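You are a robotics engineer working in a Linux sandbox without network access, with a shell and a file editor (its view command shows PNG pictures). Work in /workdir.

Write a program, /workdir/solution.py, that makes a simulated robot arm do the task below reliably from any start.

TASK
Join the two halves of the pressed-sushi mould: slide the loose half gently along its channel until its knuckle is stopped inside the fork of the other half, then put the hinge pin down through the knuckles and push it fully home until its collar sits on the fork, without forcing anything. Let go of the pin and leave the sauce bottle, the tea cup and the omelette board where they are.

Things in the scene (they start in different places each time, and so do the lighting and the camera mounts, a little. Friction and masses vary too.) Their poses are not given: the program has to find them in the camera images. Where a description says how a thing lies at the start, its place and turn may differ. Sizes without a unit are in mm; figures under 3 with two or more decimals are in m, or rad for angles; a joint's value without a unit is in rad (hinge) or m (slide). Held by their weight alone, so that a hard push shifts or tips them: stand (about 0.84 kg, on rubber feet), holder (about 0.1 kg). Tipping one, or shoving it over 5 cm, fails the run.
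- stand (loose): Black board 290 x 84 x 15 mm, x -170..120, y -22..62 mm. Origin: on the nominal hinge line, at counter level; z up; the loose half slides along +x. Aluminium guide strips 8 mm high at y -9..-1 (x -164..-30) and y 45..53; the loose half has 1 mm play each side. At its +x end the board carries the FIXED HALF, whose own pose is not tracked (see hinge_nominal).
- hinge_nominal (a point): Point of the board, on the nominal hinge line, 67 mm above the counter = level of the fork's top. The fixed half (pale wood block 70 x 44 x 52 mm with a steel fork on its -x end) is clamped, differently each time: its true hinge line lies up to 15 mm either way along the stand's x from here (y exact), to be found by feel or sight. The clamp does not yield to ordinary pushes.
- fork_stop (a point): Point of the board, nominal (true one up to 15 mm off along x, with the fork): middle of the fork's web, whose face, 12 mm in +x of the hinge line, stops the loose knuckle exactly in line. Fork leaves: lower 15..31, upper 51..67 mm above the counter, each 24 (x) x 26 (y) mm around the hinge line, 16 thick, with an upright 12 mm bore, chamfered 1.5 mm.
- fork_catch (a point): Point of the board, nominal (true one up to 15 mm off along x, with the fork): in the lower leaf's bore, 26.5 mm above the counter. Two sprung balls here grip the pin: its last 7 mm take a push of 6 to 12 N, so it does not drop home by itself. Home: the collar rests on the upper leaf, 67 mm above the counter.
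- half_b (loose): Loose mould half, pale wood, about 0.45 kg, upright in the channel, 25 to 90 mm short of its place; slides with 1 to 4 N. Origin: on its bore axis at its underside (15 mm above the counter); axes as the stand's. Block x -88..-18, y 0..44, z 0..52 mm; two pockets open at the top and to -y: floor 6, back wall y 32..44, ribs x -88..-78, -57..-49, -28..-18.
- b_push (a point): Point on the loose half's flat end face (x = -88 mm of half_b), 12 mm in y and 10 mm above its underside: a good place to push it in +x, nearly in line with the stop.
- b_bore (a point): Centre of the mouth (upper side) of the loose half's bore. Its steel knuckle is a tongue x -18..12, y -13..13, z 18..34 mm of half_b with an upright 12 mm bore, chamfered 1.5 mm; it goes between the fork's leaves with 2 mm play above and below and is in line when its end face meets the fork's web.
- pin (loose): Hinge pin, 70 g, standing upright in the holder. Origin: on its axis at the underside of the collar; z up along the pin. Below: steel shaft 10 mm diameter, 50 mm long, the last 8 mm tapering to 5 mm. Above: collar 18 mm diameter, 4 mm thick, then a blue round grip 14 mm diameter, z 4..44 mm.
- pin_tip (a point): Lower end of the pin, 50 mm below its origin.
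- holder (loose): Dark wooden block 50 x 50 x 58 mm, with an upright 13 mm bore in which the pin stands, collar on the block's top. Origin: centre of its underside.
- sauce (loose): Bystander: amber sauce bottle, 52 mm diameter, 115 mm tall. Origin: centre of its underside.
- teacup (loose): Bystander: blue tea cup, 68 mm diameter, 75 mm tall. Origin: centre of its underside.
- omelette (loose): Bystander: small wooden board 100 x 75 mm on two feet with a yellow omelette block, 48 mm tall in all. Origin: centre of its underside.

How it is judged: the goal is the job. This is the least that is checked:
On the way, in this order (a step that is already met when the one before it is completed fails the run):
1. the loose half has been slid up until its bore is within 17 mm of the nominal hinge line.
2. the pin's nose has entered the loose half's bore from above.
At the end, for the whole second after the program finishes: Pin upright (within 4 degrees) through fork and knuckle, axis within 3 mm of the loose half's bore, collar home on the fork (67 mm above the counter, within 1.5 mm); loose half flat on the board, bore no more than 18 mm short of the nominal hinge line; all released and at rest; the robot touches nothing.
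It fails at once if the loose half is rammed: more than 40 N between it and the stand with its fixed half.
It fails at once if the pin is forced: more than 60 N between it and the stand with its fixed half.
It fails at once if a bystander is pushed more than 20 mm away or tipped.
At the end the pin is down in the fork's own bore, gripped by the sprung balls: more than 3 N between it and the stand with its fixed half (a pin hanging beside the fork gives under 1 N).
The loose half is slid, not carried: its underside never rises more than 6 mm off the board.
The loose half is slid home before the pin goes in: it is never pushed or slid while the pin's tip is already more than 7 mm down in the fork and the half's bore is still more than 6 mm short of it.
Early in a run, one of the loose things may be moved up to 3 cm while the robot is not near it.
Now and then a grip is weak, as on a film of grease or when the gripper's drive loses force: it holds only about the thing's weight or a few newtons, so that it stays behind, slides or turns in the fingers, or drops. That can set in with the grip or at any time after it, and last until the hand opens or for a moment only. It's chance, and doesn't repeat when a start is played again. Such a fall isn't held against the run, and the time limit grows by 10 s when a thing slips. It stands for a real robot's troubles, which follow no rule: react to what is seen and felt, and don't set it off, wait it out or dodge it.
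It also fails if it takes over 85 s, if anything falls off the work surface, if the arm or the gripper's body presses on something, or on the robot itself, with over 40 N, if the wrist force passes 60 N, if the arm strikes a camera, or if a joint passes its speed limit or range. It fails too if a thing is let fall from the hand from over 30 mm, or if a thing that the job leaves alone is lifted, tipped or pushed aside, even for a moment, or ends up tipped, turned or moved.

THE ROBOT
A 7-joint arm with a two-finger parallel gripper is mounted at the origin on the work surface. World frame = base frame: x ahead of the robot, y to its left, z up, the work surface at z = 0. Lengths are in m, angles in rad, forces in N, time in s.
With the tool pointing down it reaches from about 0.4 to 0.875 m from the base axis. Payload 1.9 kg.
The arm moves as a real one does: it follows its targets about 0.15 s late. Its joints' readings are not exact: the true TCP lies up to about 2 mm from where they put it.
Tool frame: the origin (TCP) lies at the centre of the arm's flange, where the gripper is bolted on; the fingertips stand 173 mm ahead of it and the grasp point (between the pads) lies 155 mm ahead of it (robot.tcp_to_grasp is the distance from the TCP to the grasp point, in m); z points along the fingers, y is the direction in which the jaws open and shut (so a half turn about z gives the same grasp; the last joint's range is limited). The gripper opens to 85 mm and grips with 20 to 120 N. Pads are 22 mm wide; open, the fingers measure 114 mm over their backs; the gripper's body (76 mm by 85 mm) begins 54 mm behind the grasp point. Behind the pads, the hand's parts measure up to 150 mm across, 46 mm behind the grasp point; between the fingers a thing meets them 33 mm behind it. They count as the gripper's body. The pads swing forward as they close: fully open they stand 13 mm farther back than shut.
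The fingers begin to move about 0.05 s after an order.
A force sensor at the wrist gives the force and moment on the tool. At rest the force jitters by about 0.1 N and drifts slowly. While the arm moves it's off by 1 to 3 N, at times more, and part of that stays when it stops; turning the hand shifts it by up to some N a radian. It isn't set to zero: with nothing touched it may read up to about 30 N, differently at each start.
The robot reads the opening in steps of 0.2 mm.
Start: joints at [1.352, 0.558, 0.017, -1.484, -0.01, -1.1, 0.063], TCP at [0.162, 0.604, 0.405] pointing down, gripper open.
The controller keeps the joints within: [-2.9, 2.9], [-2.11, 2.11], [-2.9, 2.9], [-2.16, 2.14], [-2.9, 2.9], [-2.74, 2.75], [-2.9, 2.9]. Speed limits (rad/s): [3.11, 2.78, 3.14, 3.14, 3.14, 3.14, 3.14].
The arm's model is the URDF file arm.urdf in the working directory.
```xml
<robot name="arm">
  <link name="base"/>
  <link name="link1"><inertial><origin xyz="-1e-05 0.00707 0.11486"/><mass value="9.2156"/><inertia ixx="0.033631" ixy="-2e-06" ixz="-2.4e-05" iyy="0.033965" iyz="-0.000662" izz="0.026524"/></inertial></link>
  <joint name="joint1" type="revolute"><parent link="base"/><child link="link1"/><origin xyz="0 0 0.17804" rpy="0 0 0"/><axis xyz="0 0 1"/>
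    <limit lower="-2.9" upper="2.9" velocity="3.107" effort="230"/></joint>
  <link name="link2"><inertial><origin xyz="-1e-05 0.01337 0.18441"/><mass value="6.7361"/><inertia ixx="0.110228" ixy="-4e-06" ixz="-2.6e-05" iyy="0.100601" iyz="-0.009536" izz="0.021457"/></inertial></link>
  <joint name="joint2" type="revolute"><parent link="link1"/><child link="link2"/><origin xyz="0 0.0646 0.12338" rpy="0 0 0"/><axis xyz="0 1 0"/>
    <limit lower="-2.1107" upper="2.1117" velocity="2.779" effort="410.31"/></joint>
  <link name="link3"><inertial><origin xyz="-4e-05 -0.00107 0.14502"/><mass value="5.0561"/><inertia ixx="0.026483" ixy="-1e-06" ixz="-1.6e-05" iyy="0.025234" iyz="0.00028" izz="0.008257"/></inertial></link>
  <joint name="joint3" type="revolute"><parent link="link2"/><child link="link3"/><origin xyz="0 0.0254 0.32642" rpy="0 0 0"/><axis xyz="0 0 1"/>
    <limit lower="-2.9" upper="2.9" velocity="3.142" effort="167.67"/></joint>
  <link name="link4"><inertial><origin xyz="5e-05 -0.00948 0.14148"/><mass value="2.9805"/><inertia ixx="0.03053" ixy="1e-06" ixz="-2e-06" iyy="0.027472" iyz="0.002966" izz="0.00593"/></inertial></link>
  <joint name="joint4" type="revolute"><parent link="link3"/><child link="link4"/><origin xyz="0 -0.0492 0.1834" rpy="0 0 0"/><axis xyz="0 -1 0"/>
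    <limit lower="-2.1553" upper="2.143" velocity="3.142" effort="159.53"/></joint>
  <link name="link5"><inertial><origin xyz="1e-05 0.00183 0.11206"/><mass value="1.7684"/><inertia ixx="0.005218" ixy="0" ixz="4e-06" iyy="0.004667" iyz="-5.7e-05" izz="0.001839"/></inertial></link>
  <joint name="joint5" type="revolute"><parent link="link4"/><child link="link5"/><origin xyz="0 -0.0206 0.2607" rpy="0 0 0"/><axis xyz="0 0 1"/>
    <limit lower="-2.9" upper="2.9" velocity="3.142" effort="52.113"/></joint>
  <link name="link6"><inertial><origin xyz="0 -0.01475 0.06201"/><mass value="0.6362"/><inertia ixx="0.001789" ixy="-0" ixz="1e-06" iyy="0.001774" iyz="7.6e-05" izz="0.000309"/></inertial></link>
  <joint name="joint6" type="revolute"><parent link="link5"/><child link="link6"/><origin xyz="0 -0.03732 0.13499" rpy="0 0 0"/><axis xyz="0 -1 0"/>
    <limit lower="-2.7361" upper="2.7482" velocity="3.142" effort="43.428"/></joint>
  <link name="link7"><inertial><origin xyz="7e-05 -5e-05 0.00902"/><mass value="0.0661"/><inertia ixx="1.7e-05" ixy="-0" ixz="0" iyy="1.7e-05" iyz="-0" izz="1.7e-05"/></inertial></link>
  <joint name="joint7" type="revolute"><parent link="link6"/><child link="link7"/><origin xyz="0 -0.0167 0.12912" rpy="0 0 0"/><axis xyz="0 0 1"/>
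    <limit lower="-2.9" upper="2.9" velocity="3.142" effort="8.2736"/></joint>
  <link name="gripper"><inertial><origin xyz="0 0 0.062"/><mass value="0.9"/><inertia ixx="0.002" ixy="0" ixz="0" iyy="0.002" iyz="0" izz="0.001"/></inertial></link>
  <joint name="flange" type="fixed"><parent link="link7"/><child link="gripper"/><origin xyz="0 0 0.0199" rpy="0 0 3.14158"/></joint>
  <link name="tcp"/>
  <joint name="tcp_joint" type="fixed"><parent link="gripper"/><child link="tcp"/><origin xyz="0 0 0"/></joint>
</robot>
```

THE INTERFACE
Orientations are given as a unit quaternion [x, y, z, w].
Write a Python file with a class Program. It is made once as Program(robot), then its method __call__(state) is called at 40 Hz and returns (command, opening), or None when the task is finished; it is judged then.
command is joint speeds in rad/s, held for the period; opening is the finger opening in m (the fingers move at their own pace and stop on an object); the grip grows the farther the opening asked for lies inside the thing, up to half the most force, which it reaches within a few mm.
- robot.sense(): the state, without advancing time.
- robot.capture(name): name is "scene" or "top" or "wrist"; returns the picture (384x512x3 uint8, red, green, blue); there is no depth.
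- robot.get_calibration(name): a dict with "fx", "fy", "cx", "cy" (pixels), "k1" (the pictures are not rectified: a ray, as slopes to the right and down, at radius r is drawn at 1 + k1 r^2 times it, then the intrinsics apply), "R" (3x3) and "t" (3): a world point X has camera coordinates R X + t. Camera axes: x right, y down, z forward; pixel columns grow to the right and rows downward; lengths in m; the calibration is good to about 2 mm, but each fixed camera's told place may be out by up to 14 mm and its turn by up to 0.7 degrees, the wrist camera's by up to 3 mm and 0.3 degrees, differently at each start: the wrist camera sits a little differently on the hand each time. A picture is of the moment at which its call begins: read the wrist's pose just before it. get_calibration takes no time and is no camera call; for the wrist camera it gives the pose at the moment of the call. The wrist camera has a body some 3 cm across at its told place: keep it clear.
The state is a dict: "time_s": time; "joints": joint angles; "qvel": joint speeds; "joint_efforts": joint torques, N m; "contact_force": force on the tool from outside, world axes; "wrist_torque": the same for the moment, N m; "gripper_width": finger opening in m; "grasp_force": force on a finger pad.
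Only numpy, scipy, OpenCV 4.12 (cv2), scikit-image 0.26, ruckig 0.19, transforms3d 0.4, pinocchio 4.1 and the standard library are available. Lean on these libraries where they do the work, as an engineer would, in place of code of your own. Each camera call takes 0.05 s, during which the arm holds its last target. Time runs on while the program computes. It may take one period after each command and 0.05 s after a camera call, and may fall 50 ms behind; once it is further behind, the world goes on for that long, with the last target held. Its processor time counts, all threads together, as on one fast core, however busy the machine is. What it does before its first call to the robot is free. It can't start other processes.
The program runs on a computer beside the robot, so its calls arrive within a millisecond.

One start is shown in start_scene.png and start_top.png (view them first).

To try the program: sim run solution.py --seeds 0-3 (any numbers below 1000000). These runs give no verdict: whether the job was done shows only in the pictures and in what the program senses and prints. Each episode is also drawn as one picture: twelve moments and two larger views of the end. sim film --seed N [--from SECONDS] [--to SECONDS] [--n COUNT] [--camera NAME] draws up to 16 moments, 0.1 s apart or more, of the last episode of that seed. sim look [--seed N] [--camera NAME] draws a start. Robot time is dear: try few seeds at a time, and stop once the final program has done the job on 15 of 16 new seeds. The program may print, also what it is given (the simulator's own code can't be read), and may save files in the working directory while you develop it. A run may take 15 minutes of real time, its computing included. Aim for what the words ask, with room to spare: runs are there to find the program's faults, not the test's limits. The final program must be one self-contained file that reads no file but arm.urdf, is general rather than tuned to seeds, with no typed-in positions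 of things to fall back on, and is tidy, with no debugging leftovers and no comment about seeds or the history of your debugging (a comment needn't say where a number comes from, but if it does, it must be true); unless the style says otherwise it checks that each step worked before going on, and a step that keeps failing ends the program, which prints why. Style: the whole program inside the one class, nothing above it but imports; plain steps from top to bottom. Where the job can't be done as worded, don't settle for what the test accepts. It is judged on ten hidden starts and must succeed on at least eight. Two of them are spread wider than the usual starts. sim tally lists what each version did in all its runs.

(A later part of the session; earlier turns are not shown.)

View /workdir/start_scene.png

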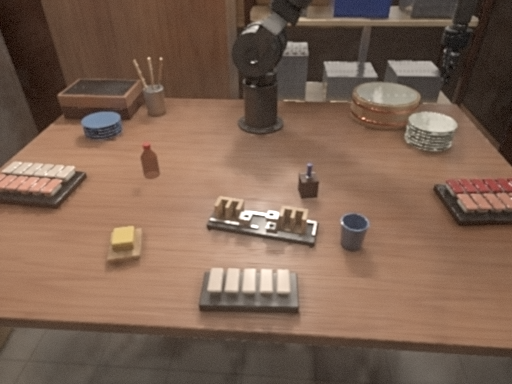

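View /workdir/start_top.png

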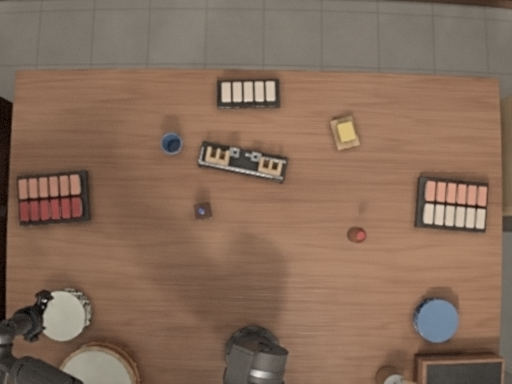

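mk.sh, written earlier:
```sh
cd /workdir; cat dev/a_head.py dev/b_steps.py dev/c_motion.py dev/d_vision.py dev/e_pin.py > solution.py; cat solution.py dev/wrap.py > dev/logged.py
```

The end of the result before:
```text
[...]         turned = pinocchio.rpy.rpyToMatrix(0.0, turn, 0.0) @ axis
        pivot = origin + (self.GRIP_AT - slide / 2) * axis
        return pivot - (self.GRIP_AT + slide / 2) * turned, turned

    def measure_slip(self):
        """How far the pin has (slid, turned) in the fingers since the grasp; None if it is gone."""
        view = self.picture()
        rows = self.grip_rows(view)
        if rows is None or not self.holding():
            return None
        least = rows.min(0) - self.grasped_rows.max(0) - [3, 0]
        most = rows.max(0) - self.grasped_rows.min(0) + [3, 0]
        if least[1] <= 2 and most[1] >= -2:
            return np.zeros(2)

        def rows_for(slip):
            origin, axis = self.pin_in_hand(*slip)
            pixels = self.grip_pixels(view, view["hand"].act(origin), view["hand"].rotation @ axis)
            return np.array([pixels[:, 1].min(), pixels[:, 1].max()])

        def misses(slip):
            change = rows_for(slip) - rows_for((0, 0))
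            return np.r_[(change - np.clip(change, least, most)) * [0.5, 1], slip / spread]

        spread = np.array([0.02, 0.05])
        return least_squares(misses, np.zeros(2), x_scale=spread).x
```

```bash
cd /workdir; PYTHONPATH=dev python3 - <<'E'
from sub import sub
sub('dev/b_steps.py',
'''        for _ in range(3):
            self.overview''','''        for swing in self.SWINGS:
            self.overview''',"self.look_at(middle, self.facing(), ","self.look_at(middle, self.facing() + swing, ",
"self.calibrate_camera(view))","self.calibrate_camera(view, swing))","calibrate_camera(self, first_view)","calibrate_camera(self, first_view, swing)",
"+ 1, self.facing()):","+ 1, self.facing() + swing):","for swing in (0, 0.4, -0.4):","for swing in self.SWINGS:",
"along, 0.0045, 0.004","along, 0.0055, 0.004",
'''            if self.mould[4] > -0.0013:
''','''            if self.mould[4] > -0.0013:
                print(f"The loose half is home: bores {abs(self.mould[4]) * 1000:.1f} mm apart.")
''',
'''        views = yield from self.look_from_both_sides(place, self.bearing(place), 0.035)
''','''        views = ((yield from self.look_from_both_sides(place, self.bearing(place), 0.035))
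                 or (yield from self.look_from_both_sides(place, self.bearing(place) + 0.8, 0.06)))
''',
'''            if place is not None:
                pin = ((yield from self.measure_standing_pin(place))
                       or (yield from self.measure_fallen_pin(view)))
                if pin:
                    self.pin_last_at = pin[0]
                    return pin
''','''            if place is None:
                continue
            pin = yield from self.measure_standing_pin(place)
            if pin is None and self.holder is not None:
                pin = yield from self.measure_fallen_pin(view)
            if pin is not None:
                self.pin_last_at = pin[0]
                return pin
''',
'''        if slip is None:
            return False
        if stuck or abs(slip[0]) > 0.004 or self.state["grasp_force"] < max(0.3 * squeeze, 8):
''','''        if slip is None:
            print("The pin stayed behind.")
            return False
        if stuck or abs(slip[0]) > 0.004 or self.state["grasp_force"] < max(0.3 * squeeze, 8):
            print("The pin is caught." if stuck else "The grip is weak.", "Setting the pin back.")
''',
'''        if home is None:
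''','''        if home is None:
            print("The pin was lost on the way.")
''',
'''                collar = self.hand().act(self.grasped[0])
                seated = slip is not None and not slip.any() and abs(collar[2] - self.FORK_TOP) < 0.002
''','''                if slip is not None and not slip.any():
                    seated = self.collar_is_home(self.hand().act(self.grasped[0])[2])
''',"abs(self.hand().translation[2] - reach - self.FORK_TOP) < 0.003","self.collar_is_home(self.hand().translation[2] - reach)",
"    def let_go",'''    def collar_is_home(self, height):
        print(f"The pin stops with its collar {height * 1000:.1f} mm above the counter.")
        return abs(height - self.FORK_TOP) < 0.0027

    def let_go''')
sub('dev/a_head.py',"    GOOD_MATCH = 0.6\n","    GOOD_MATCH = 0.6            # share of the mould's edges that must be found in a picture\n    SWINGS = (0.0, 0.4, -0.4)   # turns of the hand for a fresh view when a picture is unclear\n",
"        self.overview_error = np.zeros(3)\n        self.holder = None\n","        self.overview_error = np.zeros(3)               # true place less the place seen in it\n        self.holder = None                              # x, y, once the pin has been seen in it\n")
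sub('dev/d_vision.py',"        up = self.UP\n","","np.cross(up, outward), -face[:, None] * up","np.cross(self.UP, outward), -face[:, None] * self.UP",
"        clear = points + np.where(face[:, None] > 0, 0.5 * outward - 0.0001 * up, 0.002 * up)","        clear = points + np.where(face[:, None] > 0, outward / 2 - 1e-4 * self.UP, 0.002 * self.UP)",
"Rows (point, outward normal, height","Rows (point, 1 mm step outward, height",
"""(0.018, 0.002), way + np.radians(np.arange(-3, 3.1, 0.5)), 1)""","""(0.018, 0.002), way + np.linspace(-0.05, 0.05, 13), 1)""")
E
sh dev/mk.sh; grep -n "dbg\|mark(" solution.py; awk 'length>104' solution.py; wc -l solution.py; sim run solution.py --seeds 1000-1003
```

```text
        start, goal = (np.r_[np.hypot(p[0], p[1]), np.arctan2(p[1], p[0]), p[2:]] for p in (start, goal))
908 solution.py
seed 1000: ran (40.88 s, 2.61 s of it while the program computed)
  peaks (forces smoothed over 0.04 s; joint_speed as a share of its limit): {'wrist_N': 21.46, 'joint_speed': 0.64}
  printed:
    The loose half is home: bores 0.4 mm apart.
    The pin stops with its collar 67.2 mm above the counter.
    The hinge is pinned.
seed 1001: ran (41.31 s, 2.66 s of it while the program computed)
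  peaks (forces smoothed over 0.04 s; joint_speed as a share of its limit): {'wrist_N': 20.09, 'joint_speed': 0.64}
  printed:
    The loose half is home: bores 0.2 mm apart.
    The pin stops with its collar 67.1 mm above the counter.
    The hinge is pinned.
seed 1002: ran (39.86 s, 2.66 s of it while the program computed)
  peaks (forces smoothed over 0.04 s; joint_speed as a share of its limit): {'wrist_N': 18.42, 'joint_speed': 0.64}
  printed:
    The loose half is home: bores 0.6 mm apart.
    The pin stops with its collar 67.2 mm above the counter.
    The hinge is pinned.
seed 1003: ran (40.01 s, 2.56 s of it while the program computed)
  peaks (forces smoothed over 0.04 s; joint_speed as a share of its limit): {'wrist_N': 21.28, 'joint_speed': 0.64}
  printed:
    The loose half is home: bores 1.0 mm apart.
    The pin stops with its collar 67.1 mm above the counter.
    The hinge is pinned.
seed 1000 drawn, picture: /workdir/pics/film_29_1000.png
seed 1001 drawn, picture: /workdir/pics/film_29_1001.png
seed 1002 drawn, picture: /workdir/pics/film_29_1002.png
seed 1003 drawn, picture: /workdir/pics/film_29_1003.png
4 run
```

```bash
cd /workdir; sim run solution.py --seeds 1004-1009
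```

```text
seed 1004: ran (48.54 s, 2.62 s of it while the program computed)
  peaks (forces smoothed over 0.04 s; joint_speed as a share of its limit): {'wrist_N': 21.75, 'joint_speed': 0.65}
  printed:
    The loose half is home: bores 0.9 mm apart.
    The pin is not home yet; looking for it again.
    The pin stops with its collar 67.8 mm above the counter.
    The hinge is pinned.
seed 1005: ran (40.08 s, 2.58 s of it while the program computed)
  peaks (forces smoothed over 0.04 s; joint_speed as a share of its limit): {'wrist_N': 20.24, 'joint_speed': 0.64}
  printed:
    The loose half is home: bores 0.6 mm apart.
    The pin stops with its collar 67.1 mm above the counter.
    The hinge is pinned.
seed 1006: ran (53.36 s, 2.73 s of it while the program computed)
  peaks (forces smoothed over 0.04 s; joint_speed as a share of its limit): {'wrist_N': 22.78, 'joint_speed': 0.64}
  printed:
    The loose half is home: bores 0.4 mm apart.
    The pin is not home yet; looking for it again.
    The pin stops with its collar 67.9 mm above the counter.
    The hinge is pinned.
seed 1007: ran (53.01 s, 2.61 s of it while the program computed)
  peaks (forces smoothed over 0.04 s; joint_speed as a share of its limit): {'wrist_N': 19.73, 'joint_speed': 0.65}
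  printed:
    The loose half is home: bores 0.8 mm apart.
    The grip is weak. Setting the pin back.
    The pin is not home yet; looking for it again.
    The pin stops with its collar 67.2 mm above the counter.
    The hinge is pinned.
seed 1008: ran (48.84 s, 2.59 s of it while the program computed)
  peaks (forces smoothed over 0.04 s; joint_speed as a share of its limit): {'wrist_N': 22.39, 'joint_speed': 0.64}
  printed:
    The loose half is home: bores 0.6 mm apart.
    The pin is not home yet; looking for it again.
    The pin stops with its collar 67.8 mm above the counter.
    The hinge is pinned.
seed 1009: ran (49.26 s, 2.76 s of it while the program computed)
  peaks (forces smoothed over 0.04 s; joint_speed as a share of its limit): {'wrist_N': 20.39, 'joint_speed': 0.64}
  printed:
    The loose half is home: bores 0.5 mm apart.
    The pin is not home yet; looking for it again.
    The pin stops with its collar 67.9 mm above the counter.
    The hinge is pinned.
seed 1004 drawn, picture: /workdir/pics/film_35_1004.png
seed 1005 drawn, picture: /workdir/pics/film_35_1005.png
seed 1006 drawn, picture: /workdir/pics/film_35_1006.png
seed 1007 drawn, picture: /workdir/pics/film_35_1007.png
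seed 1008 drawn, picture: /workdir/pics/film_35_1008.png
seed 1009 drawn, picture: /workdir/pics/film_35_1009.png
6 run
```

```bash
cd /workdir; sim run solution.py --seeds 1010-1015; python3 - <<'E'
import cv2,glob,numpy as np
W=[];T=[]
for s in range(1000,1016):
    im=cv2.imread(glob.glob(f'pics/film_*_{s}.png')[0])
    w=im[715:915,70:570].copy();cv2.putText(w,str(s),(5,20),0,.6,(0,255,0),2)
    W.append(np.vstack([w,im[760:980,650:1150]]))
cv2.imwrite('dev/m.png',np.vstack([np.hstack(W[i:i+4]) for i in range(0,16,4)]))
E
sim tally
```

View /workdir/dev/m.png

```text
seed 1010: ran (41.03 s, 2.63 s of it while the program computed)
  peaks (forces smoothed over 0.04 s; joint_speed as a share of its limit): {'wrist_N': 20.35, 'joint_speed': 0.64}
  printed:
    The loose half is home: bores 0.3 mm apart.
    The pin stops with its collar 67.2 mm above the counter.
    The hinge is pinned.
seed 1011: ran (38.53 s, 2.53 s of it while the program computed)
  peaks (forces smoothed over 0.04 s; joint_speed as a share of its limit): {'wrist_N': 20.44, 'joint_speed': 0.64}
  printed:
    The loose half is home: bores 0.5 mm apart.
    The pin stops with its collar 67.2 mm above the counter.
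    The hinge is pinned.
seed 1012: ran (40.42 s, 2.54 s of it while the program computed)
  peaks (forces smoothed over 0.04 s; joint_speed as a share of its limit): {'wrist_N': 18.67, 'joint_speed': 0.64}
  printed:
    The loose half is home: bores 0.8 mm apart.
    The pin stops with its collar 67.3 mm above the counter.
    The hinge is pinned.
seed 1013: ran (40.73 s, 2.66 s of it while the program computed)
  peaks (forces smoothed over 0.04 s; joint_speed as a share of its limit): {'wrist_N': 20.72, 'joint_speed': 0.64}
  printed:
    The loose half is home: bores 0.5 mm apart.
    The pin stops with its collar 67.2 mm above the counter.
    The hinge is pinned.
seed 1014: ran (40.58 s, 2.63 s of it while the program computed)
  peaks (forces smoothed over 0.04 s; joint_speed as a share of its limit): {'wrist_N': 20.64, 'joint_speed': 0.64}
  printed:
    The loose half is home: bores 0.2 mm apart.
    The pin stops with its collar 67.1 mm above the counter.
    The hinge is pinned.
seed 1015: ran (39.52 s, 2.59 s of it while the program computed)
  peaks (forces smoothed over 0.04 s; joint_speed as a share of its limit): {'wrist_N': 20.52, 'joint_speed': 0.65}
  printed:
    The loose half is home: bores 0.5 mm apart.
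    The pin stops with its collar 67.1 mm above the counter.
    The hinge is pinned.
seed 1010 drawn, picture: /workdir/pics/film_41_1010.png
seed 1011 drawn, picture: /workdir/pics/film_41_1011.png
seed 1012 drawn, picture: /workdir/pics/film_41_1012.png
seed 1013 drawn, picture: /workdir/pics/film_41_1013.png
seed 1014 drawn, picture: /workdir/pics/film_41_1014.png
seed 1015 drawn, picture: /workdir/pics/film_41_1015.png
6 run
version 1, dev/p0.py: 1 runs, on seeds 0; peak wrist force 0 N, highest fall 0 mm, largest shift of a thing to be left alone 0 mm
version 2, dev/p1.py: 1 runs, on seeds 0; peak wrist force 1 N, highest fall 0 mm, largest shift of a thing to be left alone 0 mm
version 3, dev/logged.py: 1 runs, on seeds 0; peak wrist force 6 N, highest fall 0 mm, largest shift of a thing to be left alone 4 mm
version 4, dev/logged.py: 3 runs, on seeds 1-3; peak wrist force 26 N, highest fall 0 mm, largest shift of a thing to be left alone 0 mm
version 5, dev/logged.py: 4 runs, on seeds 2-5; peak wrist force 47 N, highest fall 0 mm, largest shift of a thing to be left alone 3 mm
version 6, dev/logged.py: 3 runs, on seeds 5-7; peak wrist force 20 N, highest fall 0 mm, largest shift of a thing to be left alone 1 mm
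version 7, dev/dropped.py: 2 runs, on seeds 8-9; peak wrist force 25 N, highest fall 89 mm, largest shift of a thing to be left alone 1 mm
version 8, dev/dropped.py: 3 runs, on seeds 8-10; peak wrist force 21 N, highest fall 109 mm, largest shift of a thing to be left alone 3 mm
version 9, dev/dropped.py: 3 runs, on seeds 11-13; peak wrist force 25 N, highest fall 110 mm, largest shift of a thing to be left alone 2 mm
version 10, dev/logged.py: 4 runs, on seeds 23,25,27,44; peak wrist force 23 N, highest fall 0 mm, largest shift of a thing to be left alone 1 mm
version 11, solution.py as it stands: 16 runs, on seeds 1000-1015; peak wrist force 23 N, highest fall 1 mm, largest shift of a thing to be left alone 2 mm
```

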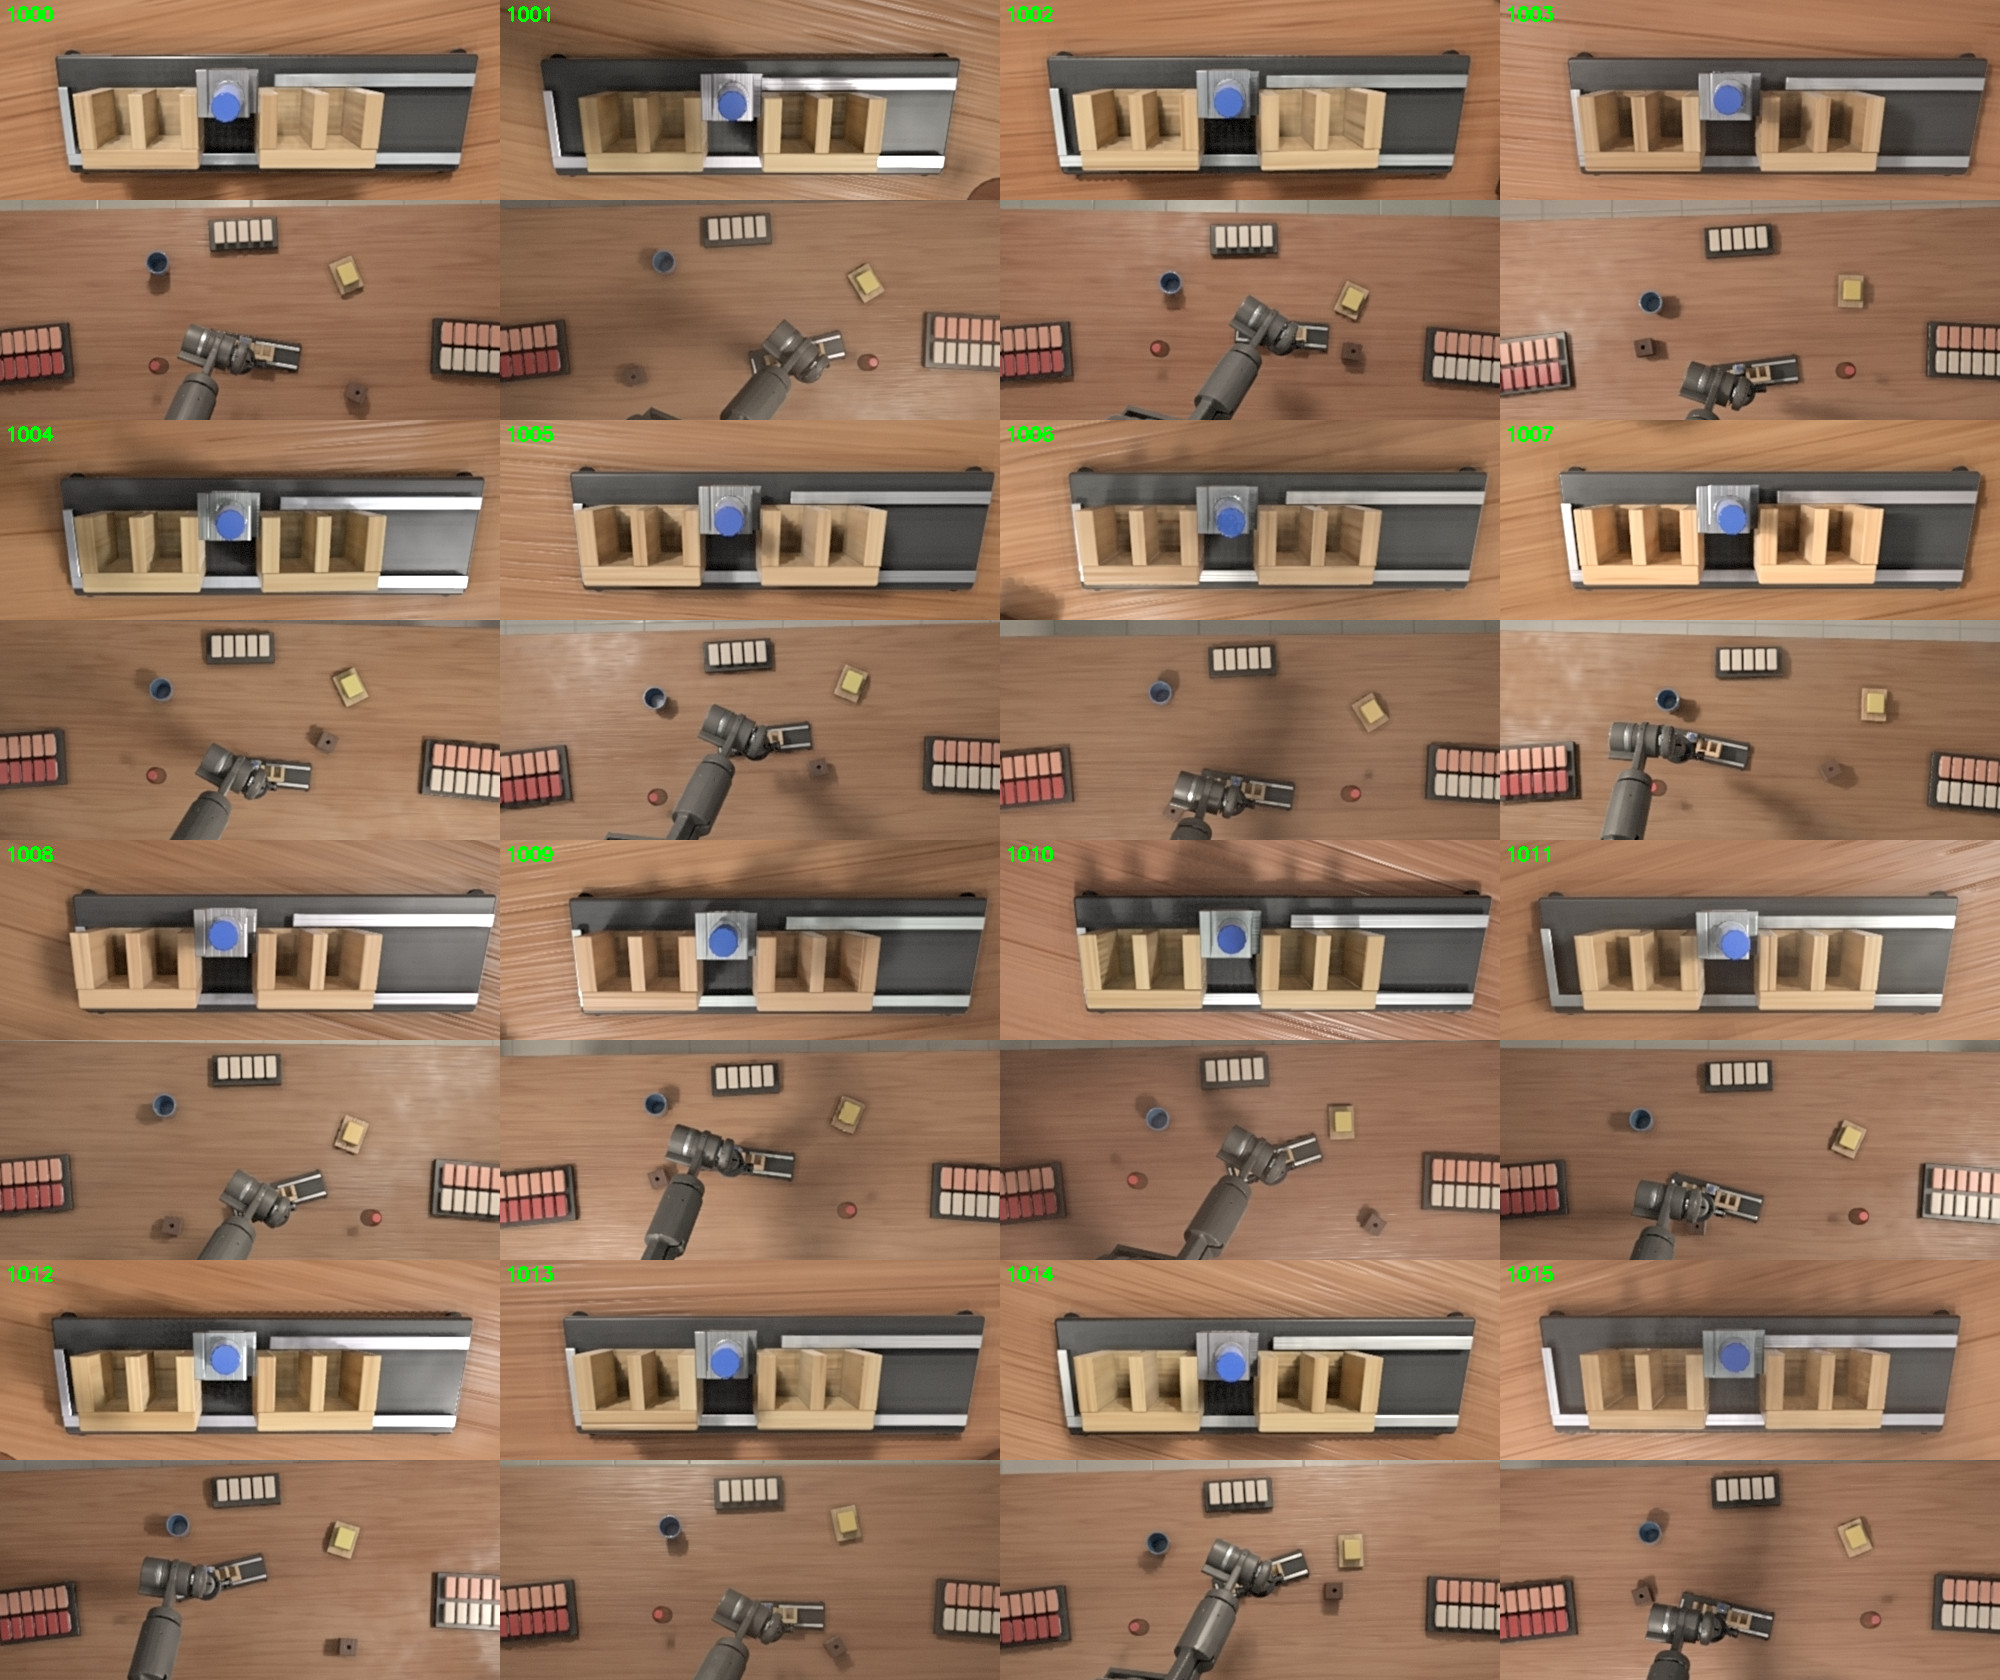

